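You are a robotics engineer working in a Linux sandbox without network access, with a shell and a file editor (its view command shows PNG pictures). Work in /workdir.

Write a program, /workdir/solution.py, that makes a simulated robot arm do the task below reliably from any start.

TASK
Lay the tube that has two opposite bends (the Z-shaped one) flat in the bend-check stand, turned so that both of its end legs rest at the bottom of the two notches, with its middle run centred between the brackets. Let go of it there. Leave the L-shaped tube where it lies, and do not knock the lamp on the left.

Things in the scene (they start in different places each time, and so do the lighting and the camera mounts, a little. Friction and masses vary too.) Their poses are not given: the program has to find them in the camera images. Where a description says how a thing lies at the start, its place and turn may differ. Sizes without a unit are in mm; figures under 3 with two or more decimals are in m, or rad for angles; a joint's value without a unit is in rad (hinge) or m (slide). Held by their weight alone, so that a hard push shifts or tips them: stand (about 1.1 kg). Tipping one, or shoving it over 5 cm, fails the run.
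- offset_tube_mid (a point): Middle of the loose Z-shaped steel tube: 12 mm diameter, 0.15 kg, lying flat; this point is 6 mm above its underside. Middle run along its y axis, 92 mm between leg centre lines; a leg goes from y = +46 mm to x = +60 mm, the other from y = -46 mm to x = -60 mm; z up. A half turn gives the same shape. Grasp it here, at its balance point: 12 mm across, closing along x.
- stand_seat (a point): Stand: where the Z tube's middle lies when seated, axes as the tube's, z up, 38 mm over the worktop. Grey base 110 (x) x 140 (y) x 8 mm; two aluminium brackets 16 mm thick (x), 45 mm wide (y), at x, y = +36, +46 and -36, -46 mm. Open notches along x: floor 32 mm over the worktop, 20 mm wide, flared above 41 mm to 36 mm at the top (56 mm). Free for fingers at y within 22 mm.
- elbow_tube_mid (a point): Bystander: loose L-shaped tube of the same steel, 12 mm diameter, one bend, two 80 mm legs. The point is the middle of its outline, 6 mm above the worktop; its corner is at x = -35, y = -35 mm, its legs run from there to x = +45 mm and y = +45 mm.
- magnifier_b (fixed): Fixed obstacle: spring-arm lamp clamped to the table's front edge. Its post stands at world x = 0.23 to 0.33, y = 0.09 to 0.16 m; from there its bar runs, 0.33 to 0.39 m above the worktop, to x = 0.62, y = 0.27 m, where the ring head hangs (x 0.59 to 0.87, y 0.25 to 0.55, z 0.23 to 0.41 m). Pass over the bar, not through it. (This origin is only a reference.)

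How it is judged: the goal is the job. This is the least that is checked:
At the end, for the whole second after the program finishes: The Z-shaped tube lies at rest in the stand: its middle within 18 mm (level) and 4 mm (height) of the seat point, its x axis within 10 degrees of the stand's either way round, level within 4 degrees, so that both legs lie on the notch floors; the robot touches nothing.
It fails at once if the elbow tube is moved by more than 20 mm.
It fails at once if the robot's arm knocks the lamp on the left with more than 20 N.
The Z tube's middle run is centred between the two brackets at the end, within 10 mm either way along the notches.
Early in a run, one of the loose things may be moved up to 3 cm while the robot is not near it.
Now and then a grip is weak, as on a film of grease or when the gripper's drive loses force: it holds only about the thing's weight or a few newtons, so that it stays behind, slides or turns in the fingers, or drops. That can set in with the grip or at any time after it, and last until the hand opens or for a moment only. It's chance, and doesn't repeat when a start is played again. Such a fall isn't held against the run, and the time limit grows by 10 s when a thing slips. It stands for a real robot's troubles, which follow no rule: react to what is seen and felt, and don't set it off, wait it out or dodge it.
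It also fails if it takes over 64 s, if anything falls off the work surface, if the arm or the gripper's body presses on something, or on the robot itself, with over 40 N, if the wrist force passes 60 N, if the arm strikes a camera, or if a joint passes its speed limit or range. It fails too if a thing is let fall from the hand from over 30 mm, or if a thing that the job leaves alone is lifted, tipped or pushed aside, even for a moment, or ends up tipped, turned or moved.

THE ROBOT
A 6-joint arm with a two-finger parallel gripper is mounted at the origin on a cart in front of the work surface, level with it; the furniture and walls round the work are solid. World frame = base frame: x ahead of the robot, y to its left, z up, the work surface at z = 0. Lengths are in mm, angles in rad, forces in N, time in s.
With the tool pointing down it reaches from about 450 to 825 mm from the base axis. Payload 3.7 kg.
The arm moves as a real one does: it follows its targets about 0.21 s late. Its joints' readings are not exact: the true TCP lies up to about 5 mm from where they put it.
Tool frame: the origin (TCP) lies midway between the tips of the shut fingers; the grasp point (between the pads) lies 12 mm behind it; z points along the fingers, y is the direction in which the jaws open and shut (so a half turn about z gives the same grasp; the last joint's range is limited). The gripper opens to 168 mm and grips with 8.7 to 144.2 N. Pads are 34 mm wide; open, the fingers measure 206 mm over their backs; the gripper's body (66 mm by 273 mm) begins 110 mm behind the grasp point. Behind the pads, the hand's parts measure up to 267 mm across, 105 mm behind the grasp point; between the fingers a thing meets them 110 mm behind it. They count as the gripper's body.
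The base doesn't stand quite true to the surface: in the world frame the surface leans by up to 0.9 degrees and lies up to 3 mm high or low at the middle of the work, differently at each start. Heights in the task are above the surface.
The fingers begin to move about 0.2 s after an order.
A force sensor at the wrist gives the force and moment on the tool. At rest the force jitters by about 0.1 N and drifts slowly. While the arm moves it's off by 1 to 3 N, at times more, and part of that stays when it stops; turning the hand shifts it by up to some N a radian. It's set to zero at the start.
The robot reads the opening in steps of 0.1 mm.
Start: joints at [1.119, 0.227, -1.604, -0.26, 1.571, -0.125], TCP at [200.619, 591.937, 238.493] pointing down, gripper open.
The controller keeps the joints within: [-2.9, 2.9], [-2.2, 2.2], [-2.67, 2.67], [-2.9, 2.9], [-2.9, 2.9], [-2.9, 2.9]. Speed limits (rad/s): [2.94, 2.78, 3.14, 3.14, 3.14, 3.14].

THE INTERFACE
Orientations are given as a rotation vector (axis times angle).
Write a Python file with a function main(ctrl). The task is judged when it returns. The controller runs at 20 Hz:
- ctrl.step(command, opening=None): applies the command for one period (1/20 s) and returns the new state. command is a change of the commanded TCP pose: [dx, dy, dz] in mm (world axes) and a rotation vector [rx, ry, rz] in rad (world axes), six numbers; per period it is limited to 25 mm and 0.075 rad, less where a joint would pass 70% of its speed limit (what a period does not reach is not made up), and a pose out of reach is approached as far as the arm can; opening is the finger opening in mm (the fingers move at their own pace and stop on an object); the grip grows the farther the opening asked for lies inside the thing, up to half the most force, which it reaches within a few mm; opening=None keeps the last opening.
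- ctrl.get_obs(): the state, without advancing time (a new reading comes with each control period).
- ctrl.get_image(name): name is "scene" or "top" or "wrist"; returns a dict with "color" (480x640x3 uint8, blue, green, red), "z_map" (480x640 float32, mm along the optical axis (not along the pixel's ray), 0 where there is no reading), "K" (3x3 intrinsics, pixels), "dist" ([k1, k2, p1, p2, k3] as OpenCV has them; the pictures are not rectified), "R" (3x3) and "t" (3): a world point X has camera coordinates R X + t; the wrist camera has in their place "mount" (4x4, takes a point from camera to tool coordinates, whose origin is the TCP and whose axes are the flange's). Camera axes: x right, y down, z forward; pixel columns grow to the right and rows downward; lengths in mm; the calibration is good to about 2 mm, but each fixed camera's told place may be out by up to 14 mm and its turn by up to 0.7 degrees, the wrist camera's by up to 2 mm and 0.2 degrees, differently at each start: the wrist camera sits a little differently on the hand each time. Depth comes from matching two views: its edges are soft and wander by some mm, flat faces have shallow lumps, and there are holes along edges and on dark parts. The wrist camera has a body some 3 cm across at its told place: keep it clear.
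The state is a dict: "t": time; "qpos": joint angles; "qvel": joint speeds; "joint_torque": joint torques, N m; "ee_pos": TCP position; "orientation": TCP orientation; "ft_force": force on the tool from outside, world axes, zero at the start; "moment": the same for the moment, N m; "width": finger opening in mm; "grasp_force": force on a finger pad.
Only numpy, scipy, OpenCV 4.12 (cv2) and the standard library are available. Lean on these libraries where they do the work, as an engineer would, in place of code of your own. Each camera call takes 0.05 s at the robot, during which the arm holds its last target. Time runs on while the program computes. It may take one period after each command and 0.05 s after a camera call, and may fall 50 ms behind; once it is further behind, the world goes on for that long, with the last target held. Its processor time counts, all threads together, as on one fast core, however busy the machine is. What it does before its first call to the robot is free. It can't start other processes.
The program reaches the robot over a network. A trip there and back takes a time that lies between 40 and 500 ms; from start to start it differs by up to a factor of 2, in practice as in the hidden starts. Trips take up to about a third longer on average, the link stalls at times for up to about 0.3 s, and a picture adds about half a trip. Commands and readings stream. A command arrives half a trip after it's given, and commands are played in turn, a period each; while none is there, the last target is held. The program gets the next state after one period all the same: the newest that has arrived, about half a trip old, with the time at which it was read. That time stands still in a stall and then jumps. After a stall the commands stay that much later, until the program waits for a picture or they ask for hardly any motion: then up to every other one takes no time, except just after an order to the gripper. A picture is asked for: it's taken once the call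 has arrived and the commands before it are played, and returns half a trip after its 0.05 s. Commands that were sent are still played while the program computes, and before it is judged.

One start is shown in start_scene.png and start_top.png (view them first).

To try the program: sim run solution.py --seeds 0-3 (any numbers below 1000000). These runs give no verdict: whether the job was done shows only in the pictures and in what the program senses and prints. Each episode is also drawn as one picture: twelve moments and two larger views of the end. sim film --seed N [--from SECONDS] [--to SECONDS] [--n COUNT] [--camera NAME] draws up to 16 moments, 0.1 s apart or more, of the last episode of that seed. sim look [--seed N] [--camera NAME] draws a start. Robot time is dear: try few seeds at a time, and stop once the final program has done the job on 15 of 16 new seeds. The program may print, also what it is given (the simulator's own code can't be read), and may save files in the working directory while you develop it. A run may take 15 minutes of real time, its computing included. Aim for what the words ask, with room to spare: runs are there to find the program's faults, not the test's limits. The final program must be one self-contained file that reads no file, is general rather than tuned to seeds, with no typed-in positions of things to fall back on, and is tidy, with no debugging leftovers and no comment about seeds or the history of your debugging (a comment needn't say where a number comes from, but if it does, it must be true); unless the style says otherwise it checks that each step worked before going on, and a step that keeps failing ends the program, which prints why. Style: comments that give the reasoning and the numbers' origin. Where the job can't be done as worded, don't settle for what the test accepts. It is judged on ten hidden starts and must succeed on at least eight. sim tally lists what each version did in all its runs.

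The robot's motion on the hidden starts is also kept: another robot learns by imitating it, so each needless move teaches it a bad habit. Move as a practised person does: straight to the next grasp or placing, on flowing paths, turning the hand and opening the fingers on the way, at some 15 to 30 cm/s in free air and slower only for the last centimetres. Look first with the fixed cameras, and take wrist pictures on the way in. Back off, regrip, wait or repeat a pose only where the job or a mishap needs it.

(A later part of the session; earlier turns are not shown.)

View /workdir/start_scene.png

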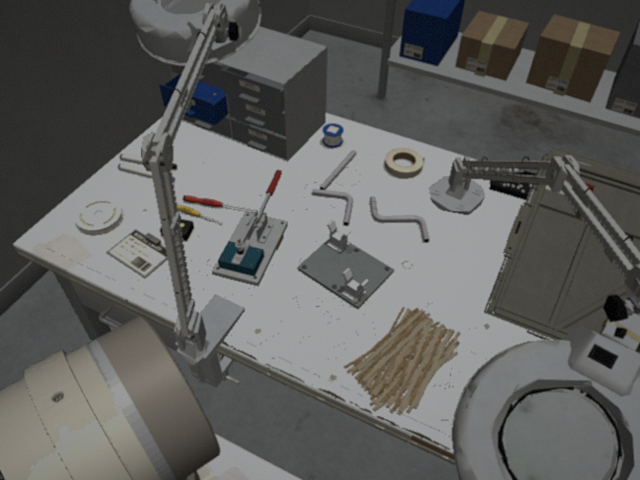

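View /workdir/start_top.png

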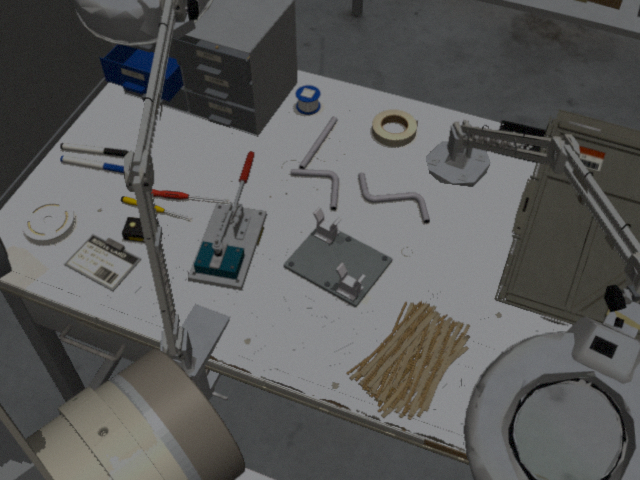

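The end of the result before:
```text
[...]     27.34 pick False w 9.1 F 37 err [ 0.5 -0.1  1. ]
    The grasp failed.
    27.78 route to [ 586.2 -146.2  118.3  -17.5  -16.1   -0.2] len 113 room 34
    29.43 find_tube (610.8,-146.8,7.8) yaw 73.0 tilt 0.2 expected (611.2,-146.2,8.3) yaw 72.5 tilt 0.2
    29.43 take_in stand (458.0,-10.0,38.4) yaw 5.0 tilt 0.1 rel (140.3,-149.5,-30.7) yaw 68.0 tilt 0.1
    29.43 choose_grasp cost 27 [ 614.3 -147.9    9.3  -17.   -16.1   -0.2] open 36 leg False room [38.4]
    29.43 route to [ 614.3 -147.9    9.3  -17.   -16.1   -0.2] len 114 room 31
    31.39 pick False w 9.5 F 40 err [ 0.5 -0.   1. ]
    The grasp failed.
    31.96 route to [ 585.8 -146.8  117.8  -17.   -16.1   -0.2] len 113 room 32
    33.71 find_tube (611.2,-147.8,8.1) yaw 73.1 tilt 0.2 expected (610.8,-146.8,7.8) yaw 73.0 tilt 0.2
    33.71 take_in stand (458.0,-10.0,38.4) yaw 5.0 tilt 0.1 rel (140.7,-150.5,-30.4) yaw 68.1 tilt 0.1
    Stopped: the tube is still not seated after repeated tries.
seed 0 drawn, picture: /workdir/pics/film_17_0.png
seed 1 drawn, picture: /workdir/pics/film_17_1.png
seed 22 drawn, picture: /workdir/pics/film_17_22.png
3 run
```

```bash
cd /workdir; cat > dev/rd.py <<'E'
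import pickle,sys,numpy as np
np.set_printoptions(precision=1,suppress=True,linewidth=170)
def load(k):
    f=open(f'/workdir/dev/rec/r{k}.pkl','rb');L=[]
    while True:
        try:L.append(pickle.load(f))
        except Exception: return L
if __name__=='__main__':
    L=load(sys.argv[1]);a,b=map(float,sys.argv[2:4]);p=None;t=0
    for e in L:
        if e[0]=='obs' and p is None: p=e[1]['ee_pos'].copy()
        if e[0]=='step': p+=e[1][:3]
        if e[0] in('obs','step'):
            o=e[-1];t=o['t']
            if a<=t<=b: print(e[0],'%.2f'%t,p,o['ee_pos']-p,'op',e[2] if e[0]=='step' else '','w %.1f F %.1f'%(o['width'],o['grasp_force']),o['ft_force'])
        elif a<=t<=b: print(e[0],e[1])
E
python3 dev/rd.py 0 8.3 11.2; echo; python3 dev/rd.py 0 13 18
```

```bash
cd /workdir; sim film --seed 0 --from 15.2 --to 16.3 --n 6 --camera wrist
```

```text
step 8.32 [694.6  38.   10.3] [ 1.6 -1.  23.8] op 36 w 36.1 F 0.0 [ 0.  -0.9  1. ]
step 8.38 [694.6  38.    9.5] [ 0.8 -0.6 20. ] op 36 w 36.1 F 0.0 [-0.4 -0.6 -0.2]
step 8.42 [694.6  38.    9.5] [ 0.3 -0.3 16.4] op 36 w 36.1 F 0.0 [-0.5  0.1 -0.1]
step 8.47 [694.6  38.    9.5] [-0.2 -0.2 12.6] op 8.0 w 36.1 F 0.0 [-0.7 -0.1 -0.7]
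step 8.52 [694.6  38.    9.5] [-0.4 -0.1  9.6] op 8.0 w 36.1 F 0.0 [-0.5  0.5 -0.7]
step 8.52 [694.6  38.    9.5] [-0.4 -0.1  9.6] op 8.0 w 36.1 F 0.0 [-0.5  0.5 -0.7]
step 8.64 [694.6  38.    9.5] [-0.2 -0.   4.9] op 8.0 w 36.1 F 0.0 [-0.2 -0.6 -0.5]
step 8.68 [694.6  38.    9.5] [-0.1 -0.   4.2] op 8.0 w 36.1 F 0.0 [-0.1 -0.2 -0.5]
step 8.72 [694.6  38.    9.5] [ 0.1 -0.   3.3] op 8.0 w 36.1 F 0.0 [0.3 0.1 0.2]
step 8.76 [694.6  38.    9.5] [ 0.2 -0.   2.8] op 8.0 w 36.1 F 0.0 [ 0.5  0.3 -0. ]
step 8.80 [694.6  38.    9.5] [ 0.2 -0.   2.2] op 8.0 w 36.1 F 0.0 [ 0.2  0.1 -0.2]
step 8.85 [694.6  38.    9.5] [ 0.2 -0.   1.7] op 8.0 w 36.1 F 0.0 [-0.3  0.2 -0.4]
step 8.93 [694.6  38.    9.5] [0.2 0.1 1.2] op 8.0 w 34.9 F 0.0 [-0.4  0.1 -0.1]
step 8.97 [694.6  38.    9.5] [0.2 0.1 1.1] op 8.0 w 31.7 F 0.0 [-0.2 -0.1  0.1]
step 9.02 [694.6  38.    9.5] [0.3 0.1 1. ] op 8.0 w 25.3 F 0.0 [-0.1  0.   0.1]
step 9.07 [694.6  38.    9.5] [0.3 0.2 1. ] op 8.0 w 16.6 F 0.0 [-0.1 -0.1  0.1]
step 9.12 [694.6  38.    9.5] [0.3 0.2 1. ] op 8.0 w 11.2 F 36.7 [-0.   0.3  1.6]
msg 9.12 pick True w 11.2 F 37 err [0.3 0.2 1. ]
msg 9.12 route to [734.6 -32.   10.2  72.9  -0.7   0.1] len 136 room 46
step 9.18 [694.6  38.   11. ] [ 0.4  0.2 -0.5] op 8.0 w 10.7 F 72.1 [-1.1  0.2  2.6]
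step 9.23 [694.6  37.9  14. ] [ 0.3  0.3 -3.5] op 8.0 w 10.7 F 72.1 [-1.2  0.2  3. ]
step 9.28 [694.7  37.6  18.4] [ 0.2  0.5 -8. ] op 8.0 w 10.7 F 72.1 [-1.3  0.2  4. ]
step 9.34 [695.1  37.   24.4] [ -0.2   1.2 -13.9] op 8.0 w 10.7 F 72.1 [-1.7  0.2  4.8]
step 9.39 [696.   35.4  31.6] [ -1.1   2.8 -21.2] op 8.0 w 10.7 F 72.1 [-2.   0.3  5.6]
step 9.44 [697.7  32.5  38.3] [ -2.7   5.7 -27.9] op 8.0 w 10.7 F 72.1 [-2.   0.2  6. ]
step 9.45 [699.9  28.6  42.6] [ -4.9   9.5 -32.1] op 8.0 w 10.7 F 72.1 [-1.9  0.2  5.8]
step 9.52 [702.6  23.9  44.8] [ -7.7  14.3 -34.3] op 8.0 w 10.7 F 72.1 [ 1.1 -0.1  2. ]
step 9.57 [706.   17.9  45.2] [-11.8  20.4 -34.6] op 8.0 w 10.7 F 72.1 [ 0.2 -0.1 -1.7]
step 9.62 [710.2  10.5  45.2] [-17.   27.8 -33.5] op 8.0 w 10.7 F 72.1 [ 0.5 -0.  -2.8]
step 9.68 [715.2   1.9  45.2] [-22.6  36.5 -31.2] op 8.0 w 10.7 F 72.1 [-0.3 -0.2 -3.2]
step 9.72 [720.5  -7.4  45.2] [-27.8  45.5 -26.8] op 8.0 w 10.7 F 72.1 [-1.3  0.8 -4.4]
step 9.78 [725.1 -15.5  45.1] [-31.   52.5 -20.5] op 8.0 w 10.7 F 72.1 [-0.9  1.4 -2.8]
step 9.84 [729.  -22.2  44.4] [-31.3  56.2 -10.2] op 8.0 w 10.7 F 72.1 [-0.7  1.5 -0. ]
step 9.88 [731.9 -27.4  42.2] [-31.5  58.5  -2.8] op 8.0 w 10.7 F 72.1 [-0.9  0.9  0.2]
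step 9.93 [733.7 -30.5  38.9] [-30.1  57.3   5. ] op 8.0 w 10.7 F 72.1 [-1.   1.8  0.2]
step 9.99 [734.5 -31.9  34.4] [-27.2  52.2  12.2] op 8.0 w 10.7 F 72.1 [-1.4  2.6 -0.8]
step 10.04 [734.6 -32.   29.4] [-23.8  45.6  18. ] op 8.0 w 10.7 F 72.1 [-0.5  1.9 -1.2]
step 10.07 [734.6 -32.   25.3] [-21.2  40.6  22.1] op 8.0 w 10.7 F 72.1 [-0.4  1.7 -1.4]
step 10.12 [734.6 -32.   21.9] [-17.2  32.7  25.1] op 8.0 w 10.7 F 72.1 [ 0.2  0.7 -2.2]
step 10.18 [734.6 -32.   19.1] [-13.2  24.9  27.3] op 8.0 w 10.7 F 72.1 [-0.2  0.5 -1.2]
step 10.22 [734.6 -32.   16.9] [-9.4 17.6 28.7] op 8.0 w 10.7 F 72.1 [-0.8 -0.1 -0.7]
step 10.28 [734.6 -32.   15. ] [-5.5 10.4 28.7] op 8.0 w 10.7 F 72.1 [ 0.4 -2.  -0.6]
step 10.33 [734.6 -32.   13.5] [-3.4  6.  27.6] op 8.0 w 10.7 F 72.1 [ 1.6 -2.  -0.4]
step 10.38 [734.6 -32.   12.3] [-2.5  3.3 25.1] op 8.0 w 10.7 F 72.1 [ 0.3 -1.3 -1.6]
step 10.43 [734.6 -32.   11.2] [-1.9  2.  22.2] op 8.0 w 10.7 F 72.1 [ 0.5 -0.6 -1.4]
step 10.47 [734.6 -32.   10.4] [-1.6  1.5 19.7] op 8.0 w 10.7 F 72.1 [ 0.5 -0.4 -1.5]
step 10.53 [734.6 -32.   10.2] [-1.4  1.4 16.2] op 8.0 w 10.7 F 72.1 [ 0.  -0.2 -1.6]
step 10.54 [734.6 -32.   10.2] [-1.4  1.4 15.1] op 24.0 w 10.7 F 72.1 [ 0.6 -0.1 -1.7]
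step 10.57 [734.6 -32.   10.2] [-1.3  1.4 13.5] op 24.0 w 10.7 F 72.1 [-0.1 -0.4 -2. ]
step 10.62 [734.6 -32.   10.2] [-1.1  1.3 10.7] op 24.0 w 10.7 F 72.1 [ 0.2 -0.5 -2.1]
step 10.68 [734.6 -32.   10.2] [-0.7  1.3  7.8] op 24.0 w 10.7 F 72.1 [ 0.3 -0.1 -1.3]
step 10.73 [734.6 -32.   10.2] [-0.5  1.2  6.1] op 24.0 w 10.7 F 72.1 [ 0.1 -0.2 -1.7]
step 10.82 [734.6 -32.   10.2] [-0.1  0.9  3.7] op 24.0 w 10.7 F 72.1 [-0.1 -0.4 -1.8]
step 10.87 [734.6 -32.   10.2] [-0.   0.8  2.9] op 24.0 w 10.7 F 72.1 [-0.4 -0.1 -1.7]
step 10.92 [734.6 -32.   10.2] [0.  0.6 2.1] op 24.0 w 10.7 F 72.1 [ 0.2 -0.1 -1.8]
step 10.97 [734.6 -32.   10.2] [0.1 0.4 1.5] op 24.0 w 10.7 F 72.1 [-0.1 -0.1 -1.8]
step 11.03 [734.6 -32.   10.2] [0.1 0.3 1.3] op 24.0 w 12.6 F 0.0 [-0.2 -0.  -0.3]
step 11.07 [734.6 -32.   10.2] [0.3 0.3 1.3] op 24.0 w 18.1 F 0.0 [-0.2  0.1 -0.3]
msg 11.07 choose_grasp cost 27 [702.6  20.   12.  -17.1   0.1   0.7] open 36 leg False room [50.]
msg 11.07 route to [702.6  20.  122.  -17.1   0.1   0.7] len 388 room 43
step 11.12 [734.6 -32.   11.7] [ 0.4  0.2 -0.2] op 24.0 w 21.5 F 0.0 [-0.2 -0.1 -0.1]
step 11.17 [734.6 -32.   14.7] [ 0.4  0.2 -3.2] op 24.0 w 23.1 F 0.0 [-0.3  0.1 -0. ]

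step 13.03 [702.7  19.8 121.8] [  7.5 -10.2 -12. ] op 120.0 w 120.0 F 0.0 [ 1.1 -1.4  0.6]
step 13.08 [702.6  20.  122. ] [ 6.6 -8.7 -9.4] op 120.0 w 120.0 F 0.0 [ 2.  -0.9  0.5]
step 13.13 [702.6  20.  122. ] [ 5.7 -7.2 -6.8] op 120.0 w 120.0 F 0.0 [ 0.9 -1.2  0.7]
step 13.19 [702.6  20.  122. ] [ 4.7 -5.6 -4.1] op 120.0 w 120.0 F 0.0 [ 0.9 -0.7  0.6]
step 13.24 [702.6  20.  122. ] [ 4.  -4.4 -2.2] op 120.0 w 120.0 F 0.0 [ 0.8 -0.8 -0.1]
step 13.28 [702.6  20.  122. ] [ 3.6 -3.7 -1.2] op 120.0 w 120.0 F 0.0 [ 0.5 -0.7 -0.5]
step 13.30 [702.6  20.  122. ] [ 3.4 -3.3 -0.5] op 120.0 w 120.0 F 0.0 [ 1.5 -1.2 -0.2]
step 13.35 [702.6  20.  122. ] [ 2.9 -2.5  0.7] op 120.0 w 120.0 F 0.0 [ 1.4 -1.2  0.5]
img wrist
obs 13.79 [702.6  20.  122. ] [ 0.4 -0.1  1. ] op  w 120.0 F 0.0 [ 0.9 -1.6 -0. ]
msg 13.79 find_tube (701.5,21.6,13.0) yaw 72.2 tilt 0.8 expected (702.6,20.0,15.2) yaw 72.9 tilt 0.8
msg 13.79 take_in stand (561.8,-7.1,44.2) yaw 161.9 tilt 0.8 rel (-124.0,-70.2,-32.0) yaw -89.7 tilt 0.0
msg 13.79 choose_grasp cost 8 [701.5  21.6   9.8 -17.8   0.    0.8] open 36 leg False room [50.]
msg 13.79 route to [701.5  21.6   9.8 -17.8   0.    0.8] len 112 room 50
step 13.93 [702.6  20.  120.5] [0.3 0.  2.4] op 36 w 120.0 F 0.0 [ 0.9 -1.3  0.1]
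step 14.00 [702.6  20.1 117.5] [ 0.3 -0.   5.4] op 36 w 120.0 F 0.0 [ 1.  -1.3  0.1]
step 14.04 [702.5  20.2 113. ] [ 0.4 -0.1  9.8] op 36 w 120.0 F 0.0 [ 0.9 -1.2  0. ]
step 14.09 [702.4  20.4 107. ] [ 0.5 -0.3 15.8] op 36 w 120.0 F 0.0 [ 0.9 -1.3 -0. ]
step 14.12 [702.2  20.6  99.5] [ 0.6 -0.5 23.3] op 36 w 120.0 F 0.0 [ 0.9 -1.3 -0. ]
step 14.18 [702.1  20.8  90.5] [ 0.7 -0.7 32.3] op 36 w 120.0 F 0.0 [ 0.9 -1.2  0.1]
step 14.22 [701.9  21.   80. ] [ 0.8 -0.9 42.7] op 36 w 120.0 F 0.0 [ 1.1 -1.4  0.5]
step 14.26 [701.8  21.3  68.3] [ 0.8 -1.1 53.9] op 36 w 120.0 F 0.0 [ 0.7 -1.5  0.1]
step 14.31 [701.7  21.4  57.7] [ 1.1 -1.3 63.7] op 36 w 119.7 F 0.0 [ 0.8 -1.2  1. ]
step 14.39 [701.6  21.5  48.6] [ 1.3 -1.3 69.4] op 36 w 111.5 F 0.0 [ 1.1 -1.7  0.9]
step 14.45 [701.6  21.6  40.9] [ 1.5 -1.3 73.1] op 36 w 103.1 F 0.0 [ 0.9 -1.2  0.9]
step 14.50 [701.6  21.6  34.6] [ 1.6 -1.2 74.6] op 36 w 95.5 F 0.0 [ 1.3 -0.8  2. ]
step 14.53 [701.5  21.6  29.5] [ 1.7 -1.1 76.7] op 36 w 91.7 F 0.0 [ 1.3 -1.1  2.1]
step 14.57 [701.5  21.6  25.3] [ 1.7 -0.9 73.8] op 36 w 83.8 F 0.0 [ 1.  -1.8  1.7]
step 14.65 [701.5  21.6  21.9] [ 1.5 -0.6 63.9] op 36 w 72.1 F 0.0 [ 0.7 -1.8  1.4]
step 14.70 [701.5  21.6  19.1] [ 1.  -0.4 56.5] op 36 w 64.4 F 0.0 [ 1.1 -1.2 -0.4]
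step 14.75 [701.5  21.6  16.7] [ 0.4 -0.2 48.5] op 36 w 56.6 F 0.0 [ 0.9 -1.7 -0.2]
step 14.78 [701.5  21.6  14.9] [-0.1 -0.1 43.7] op 36 w 51.4 F 0.0 [ 1.  -1.3  0.2]
step 14.78 [701.5  21.6  13.3] [-0.1 -0.1 45.3] op 36 w 51.4 F 0.0 [ 1.  -1.3  0.2]
step 14.83 [701.5  21.6  12. ] [-0.7  0.1 37.4] op 36 w 43.7 F 0.0 [-0.  -1.1 -1.8]
step 14.95 [701.5  21.6  11. ] [-1.4  0.3 22.1] op 36 w 36.6 F 0.0 [ 0.4 -1.7 -1.4]
step 14.97 [701.5  21.6  10.2] [-1.4  0.3 20.4] op 36 w 36.4 F 0.0 [ 0.3 -1.  -1.3]
step 15.03 [701.5  21.6   9.8] [-1.1  0.3 16.6] op 36 w 36.1 F 0.0 [ 0.5 -1.7 -1.3]
step 15.08 [701.5  21.6   9.8] [-0.7  0.2 13.1] op 8.0 w 36.1 F 0.0 [ 0.5 -0.9 -0.5]
step 15.13 [701.5  21.6   9.8] [-0.3  0.2 10.7] op 8.0 w 36.1 F 0.0 [ 0.1 -1.1 -0.4]
step 15.19 [701.5  21.6   9.8] [0.1 0.2 8.5] op 8.0 w 36.1 F 0.0 [ 1.4 -1.2  0.1]
step 15.24 [701.5  21.6   9.8] [0.3 0.2 6.8] op 8.0 w 36.1 F 0.0 [ 1.3 -1.1 -0.3]
step 15.30 [701.5  21.6   9.8] [0.4 0.1 5. ] op 8.0 w 36.1 F 0.0 [ 0.8 -1.4 -0.3]
step 15.35 [701.5  21.6   9.8] [0.3 0.2 3.8] op 8.0 w 36.1 F 0.0 [ 1.1 -1.6 -0.5]
step 15.38 [701.5  21.6   9.8] [0.3 0.2 3. ] op 8.0 w 36.1 F 0.0 [ 1.  -1.7 -0.2]
step 15.43 [701.5  21.6   9.8] [0.2 0.2 2.2] op 8.0 w 36.1 F 0.0 [ 1.  -1.4 -0.4]
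step 15.46 [701.5  21.6   9.8] [0.2 0.2 1.8] op 8.0 w 36.1 F 0.0 [ 1.  -1.1 -0.1]
step 15.51 [701.5  21.6   9.8] [0.2 0.2 1.5] op 8.0 w 35.5 F 0.0 [ 0.8 -1.5 -0.2]
step 15.53 [701.5  21.6   9.8] [0.2 0.2 1.3] op 8.0 w 33.4 F 0.0 [ 0.8 -1.5 -0.2]
step 15.58 [701.5  21.6   9.8] [0.3 0.2 1.2] op 8.0 w 27.4 F 0.0 [ 0.9 -1.6 -0.1]
step 15.70 [701.5  21.6   9.8] [0.4 0.2 1.1] op 8.0 w 11.7 F 4.1 [ 0.7 -1.1  0.6]
step 15.72 [701.5  21.6   9.8] [0.4 0.2 1.2] op 8.0 w 10.5 F 48.1 [-0.1 -1.7  3.3]
msg 15.72 pick True w 10.5 F 48 err [0.4 0.2 1.2]
msg 15.72 route to [561.8  -7.1  86.   71.9  -0.8   0.1] len 402 room 42
step 15.78 [701.5  21.6  11.3] [ 0.5  0.2 -0.3] op 8.0 w 9.8 F 64.8 [-0.3 -1.4  3.6]
step 15.82 [701.5  21.6  14.3] [ 0.5  0.2 -3.3] op 8.0 w 9.6 F 66.3 [-0.7 -1.5  4.5]
step 15.86 [701.5  21.6  18.8] [ 0.5  0.2 -7.8] op 8.0 w 9.6 F 66.7 [-0.8 -1.4  4.8]
step 15.91 [701.5  21.6  24.8] [  0.5   0.2 -13.8] op 8.0 w 9.6 F 66.9 [-1.2 -1.2  6.2]
step 15.98 [701.   21.5  32.1] [  1.1   0.3 -21. ] op 8.0 w 9.5 F 67.0 [-1.3 -1.2  6.7]
step 16.02 [700.   21.3  37.8] [  2.1   0.5 -26.8] op 24.0 w 9.5 F 67.0 [-1.2 -1.4  6.7]
step 16.07 [699.1  21.1  42.1] [  3.    0.7 -31.1] op 24.0 w 9.5 F 67.0 [-1.3 -1.3  6.7]
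step 16.15 [698.5  21.   44.9] [  3.6   0.8 -33.9] op 24.0 w 9.5 F 66.9 [ 0.5 -1.4  4.3]
step 16.20 [698.2  21.   46.4] [  3.4   0.9 -35.2] op 24.0 w 9.5 F 66.4 [ 1.5 -1.6 -1.4]
msg 16.20 route to [701.6  21.9 123.  -15.6   0.    0.7] len 77 room 50
step 16.25 [698.2  21.   47.9] [  2.4   1.  -36.2] op 24.0 w 9.5 F 66.2 [ 1.1 -1.7 -3.2]
step 16.29 [698.2  21.   50.9] [  1.7   1.1 -37.5] op 24.0 w 9.5 F 66.1 [ 1.1 -1.9 -3.6]
step 16.29 [698.2  21.   55.4] [  1.7   1.1 -42. ] op 24.0 w 9.5 F 66.1 [ 1.1 -1.9 -3.6]
step 16.34 [698.2  21.   61.4] [  1.3   1.1 -44.2] op 24.0 w 9.5 F 66.1 [ 1.2 -1.8 -3.6]
step 16.40 [698.2  21.   68.9] [  1.3   1.1 -45. ] op 24.0 w 9.5 F 66.1 [-0.2 -2.  -2.2]
step 16.50 [698.4  21.   77.9] [  2.5   0.9 -40.5] op 120.0 w 12.1 F 0.0 [ 1.1 -1.2  1.6]
step 16.55 [699.   21.2  88. ] [  2.4   0.7 -45.2] op 120.0 w 18.1 F 0.0 [ 0.9 -1.1  1.8]
step 16.57 [699.7  21.4  97.1] [  1.7   0.5 -52.2] op 120.0 w 20.4 F 0.0 [ 0.9 -1.5  1.7]
step 16.61 [700.3  21.5 104.7] [  0.8   0.4 -57.9] op 120.0 w 22.2 F 0.0 [ 1.2 -1.3  1.3]
step 16.66 [700.7  21.6 110.9] [ -0.5   0.3 -62.2] op 120.0 w 23.4 F 0.0 [ 0.8 -1.2  0.5]
step 16.74 [701.1  21.7 115.5] [ -3.2   0.2 -64.2] op 120.0 w 23.9 F 0.0 [ 0.8 -1.  -1.2]
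step 16.79 [701.3  21.8 118.8] [ -4.7   0.  -64.6] op 120.0 w 23.9 F 0.0 [ 0.4 -1.3 -2.4]
step 16.84 [701.5  21.8 121.1] [ -5.3  -0.1 -61.8] op 120.0 w 23.9 F 0.0 [ 1.1 -1.3 -2.2]
step 16.89 [701.6  21.9 122.7] [ -5.   -0.2 -56.2] op 120.0 w 23.9 F 0.0 [ 1.8 -1.7 -1.2]
step 16.94 [701.6  21.9 123. ] [ -4.1  -0.3 -47.9] op 120.0 w 25.8 F 0.0 [ 1.  -2.  -0.9]
step 16.97 [701.6  21.9 123. ] [ -3.6  -0.3 -43.4] op 120.0 w 28.3 F 0.0 [ 0.5 -1.9  0.2]
step 17.02 [701.6  21.9 123. ] [ -2.5  -0.4 -34.4] op 120.0 w 34.7 F 0.0 [ 0.8 -1.5  1.1]
step 17.10 [701.6  21.9 123. ] [ -1.1  -0.6 -21.3] op 120.0 w 47.3 F 0.0 [ 1.7 -1.2  1.8]
step 17.14 [701.6  21.9 123. ] [ -0.6  -0.6 -16. ] op 120.0 w 53.7 F 0.0 [ 1.4 -0.6  1.7]
step 17.18 [701.6  21.9 123. ] [ -0.3  -0.6 -12.4] op 120.0 w 58.8 F 0.0 [ 0.9 -1.1  1.7]
step 17.23 [701.6  21.9 123. ] [-0.  -0.6 -8.1] op 120.0 w 66.6 F 0.0 [ 1.2 -1.7  0.9]
step 17.29 [701.6  21.9 123. ] [ 0.1 -0.5 -4.3] op 120.0 w 77.1 F 0.0 [ 0.8 -1.4  1. ]
step 17.34 [701.6  21.9 123. ] [ 0.1 -0.4 -2.7] op 120.0 w 84.8 F 0.0 [ 1.  -1.5  0.5]
step 17.39 [701.6  21.9 123. ] [-0.1 -0.2 -1.9] op 120.0 w 92.6 F 0.0 [ 1.1 -1.5  0.4]
step 17.44 [701.6  21.9 123. ] [-0.3 -0.  -1.6] op 120.0 w 100.4 F 0.0 [ 0.9 -1.5 -0.2]
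step 17.49 [701.6  21.9 123. ] [-0.4  0.1 -1.4] op 120.0 w 108.2 F 0.0 [ 0.9 -1.5 -0.3]
img wrist
obs 17.88 [701.6  21.9 123. ] [-0.   0.2  0.2] op  w 120.0 F 0.0 [ 0.9 -1.2 -0.2]
msg 17.88 find_tube (702.8,21.6,14.0) yaw 73.4 tilt 0.8 expected (701.6,21.9,13.0) yaw 72.2 tilt 0.8
msg 17.88 take_in stand (562.6,-8.6,45.0) yaw 161.9 tilt 0.8 rel (-123.9,-71.8,-32.0) yaw -88.5 tilt 0.0
msg 17.88 choose_grasp cost 8 [702.8  21.6  10.8 -16.6  -0.1   0.8] open 36 leg False room [50.]
msg 17.88 route to [702.8  21.6  10.8 -16.6  -0.1   0.8] len 112 room 50
```

```text
picture: /workdir/pics/part_0_0.png
```

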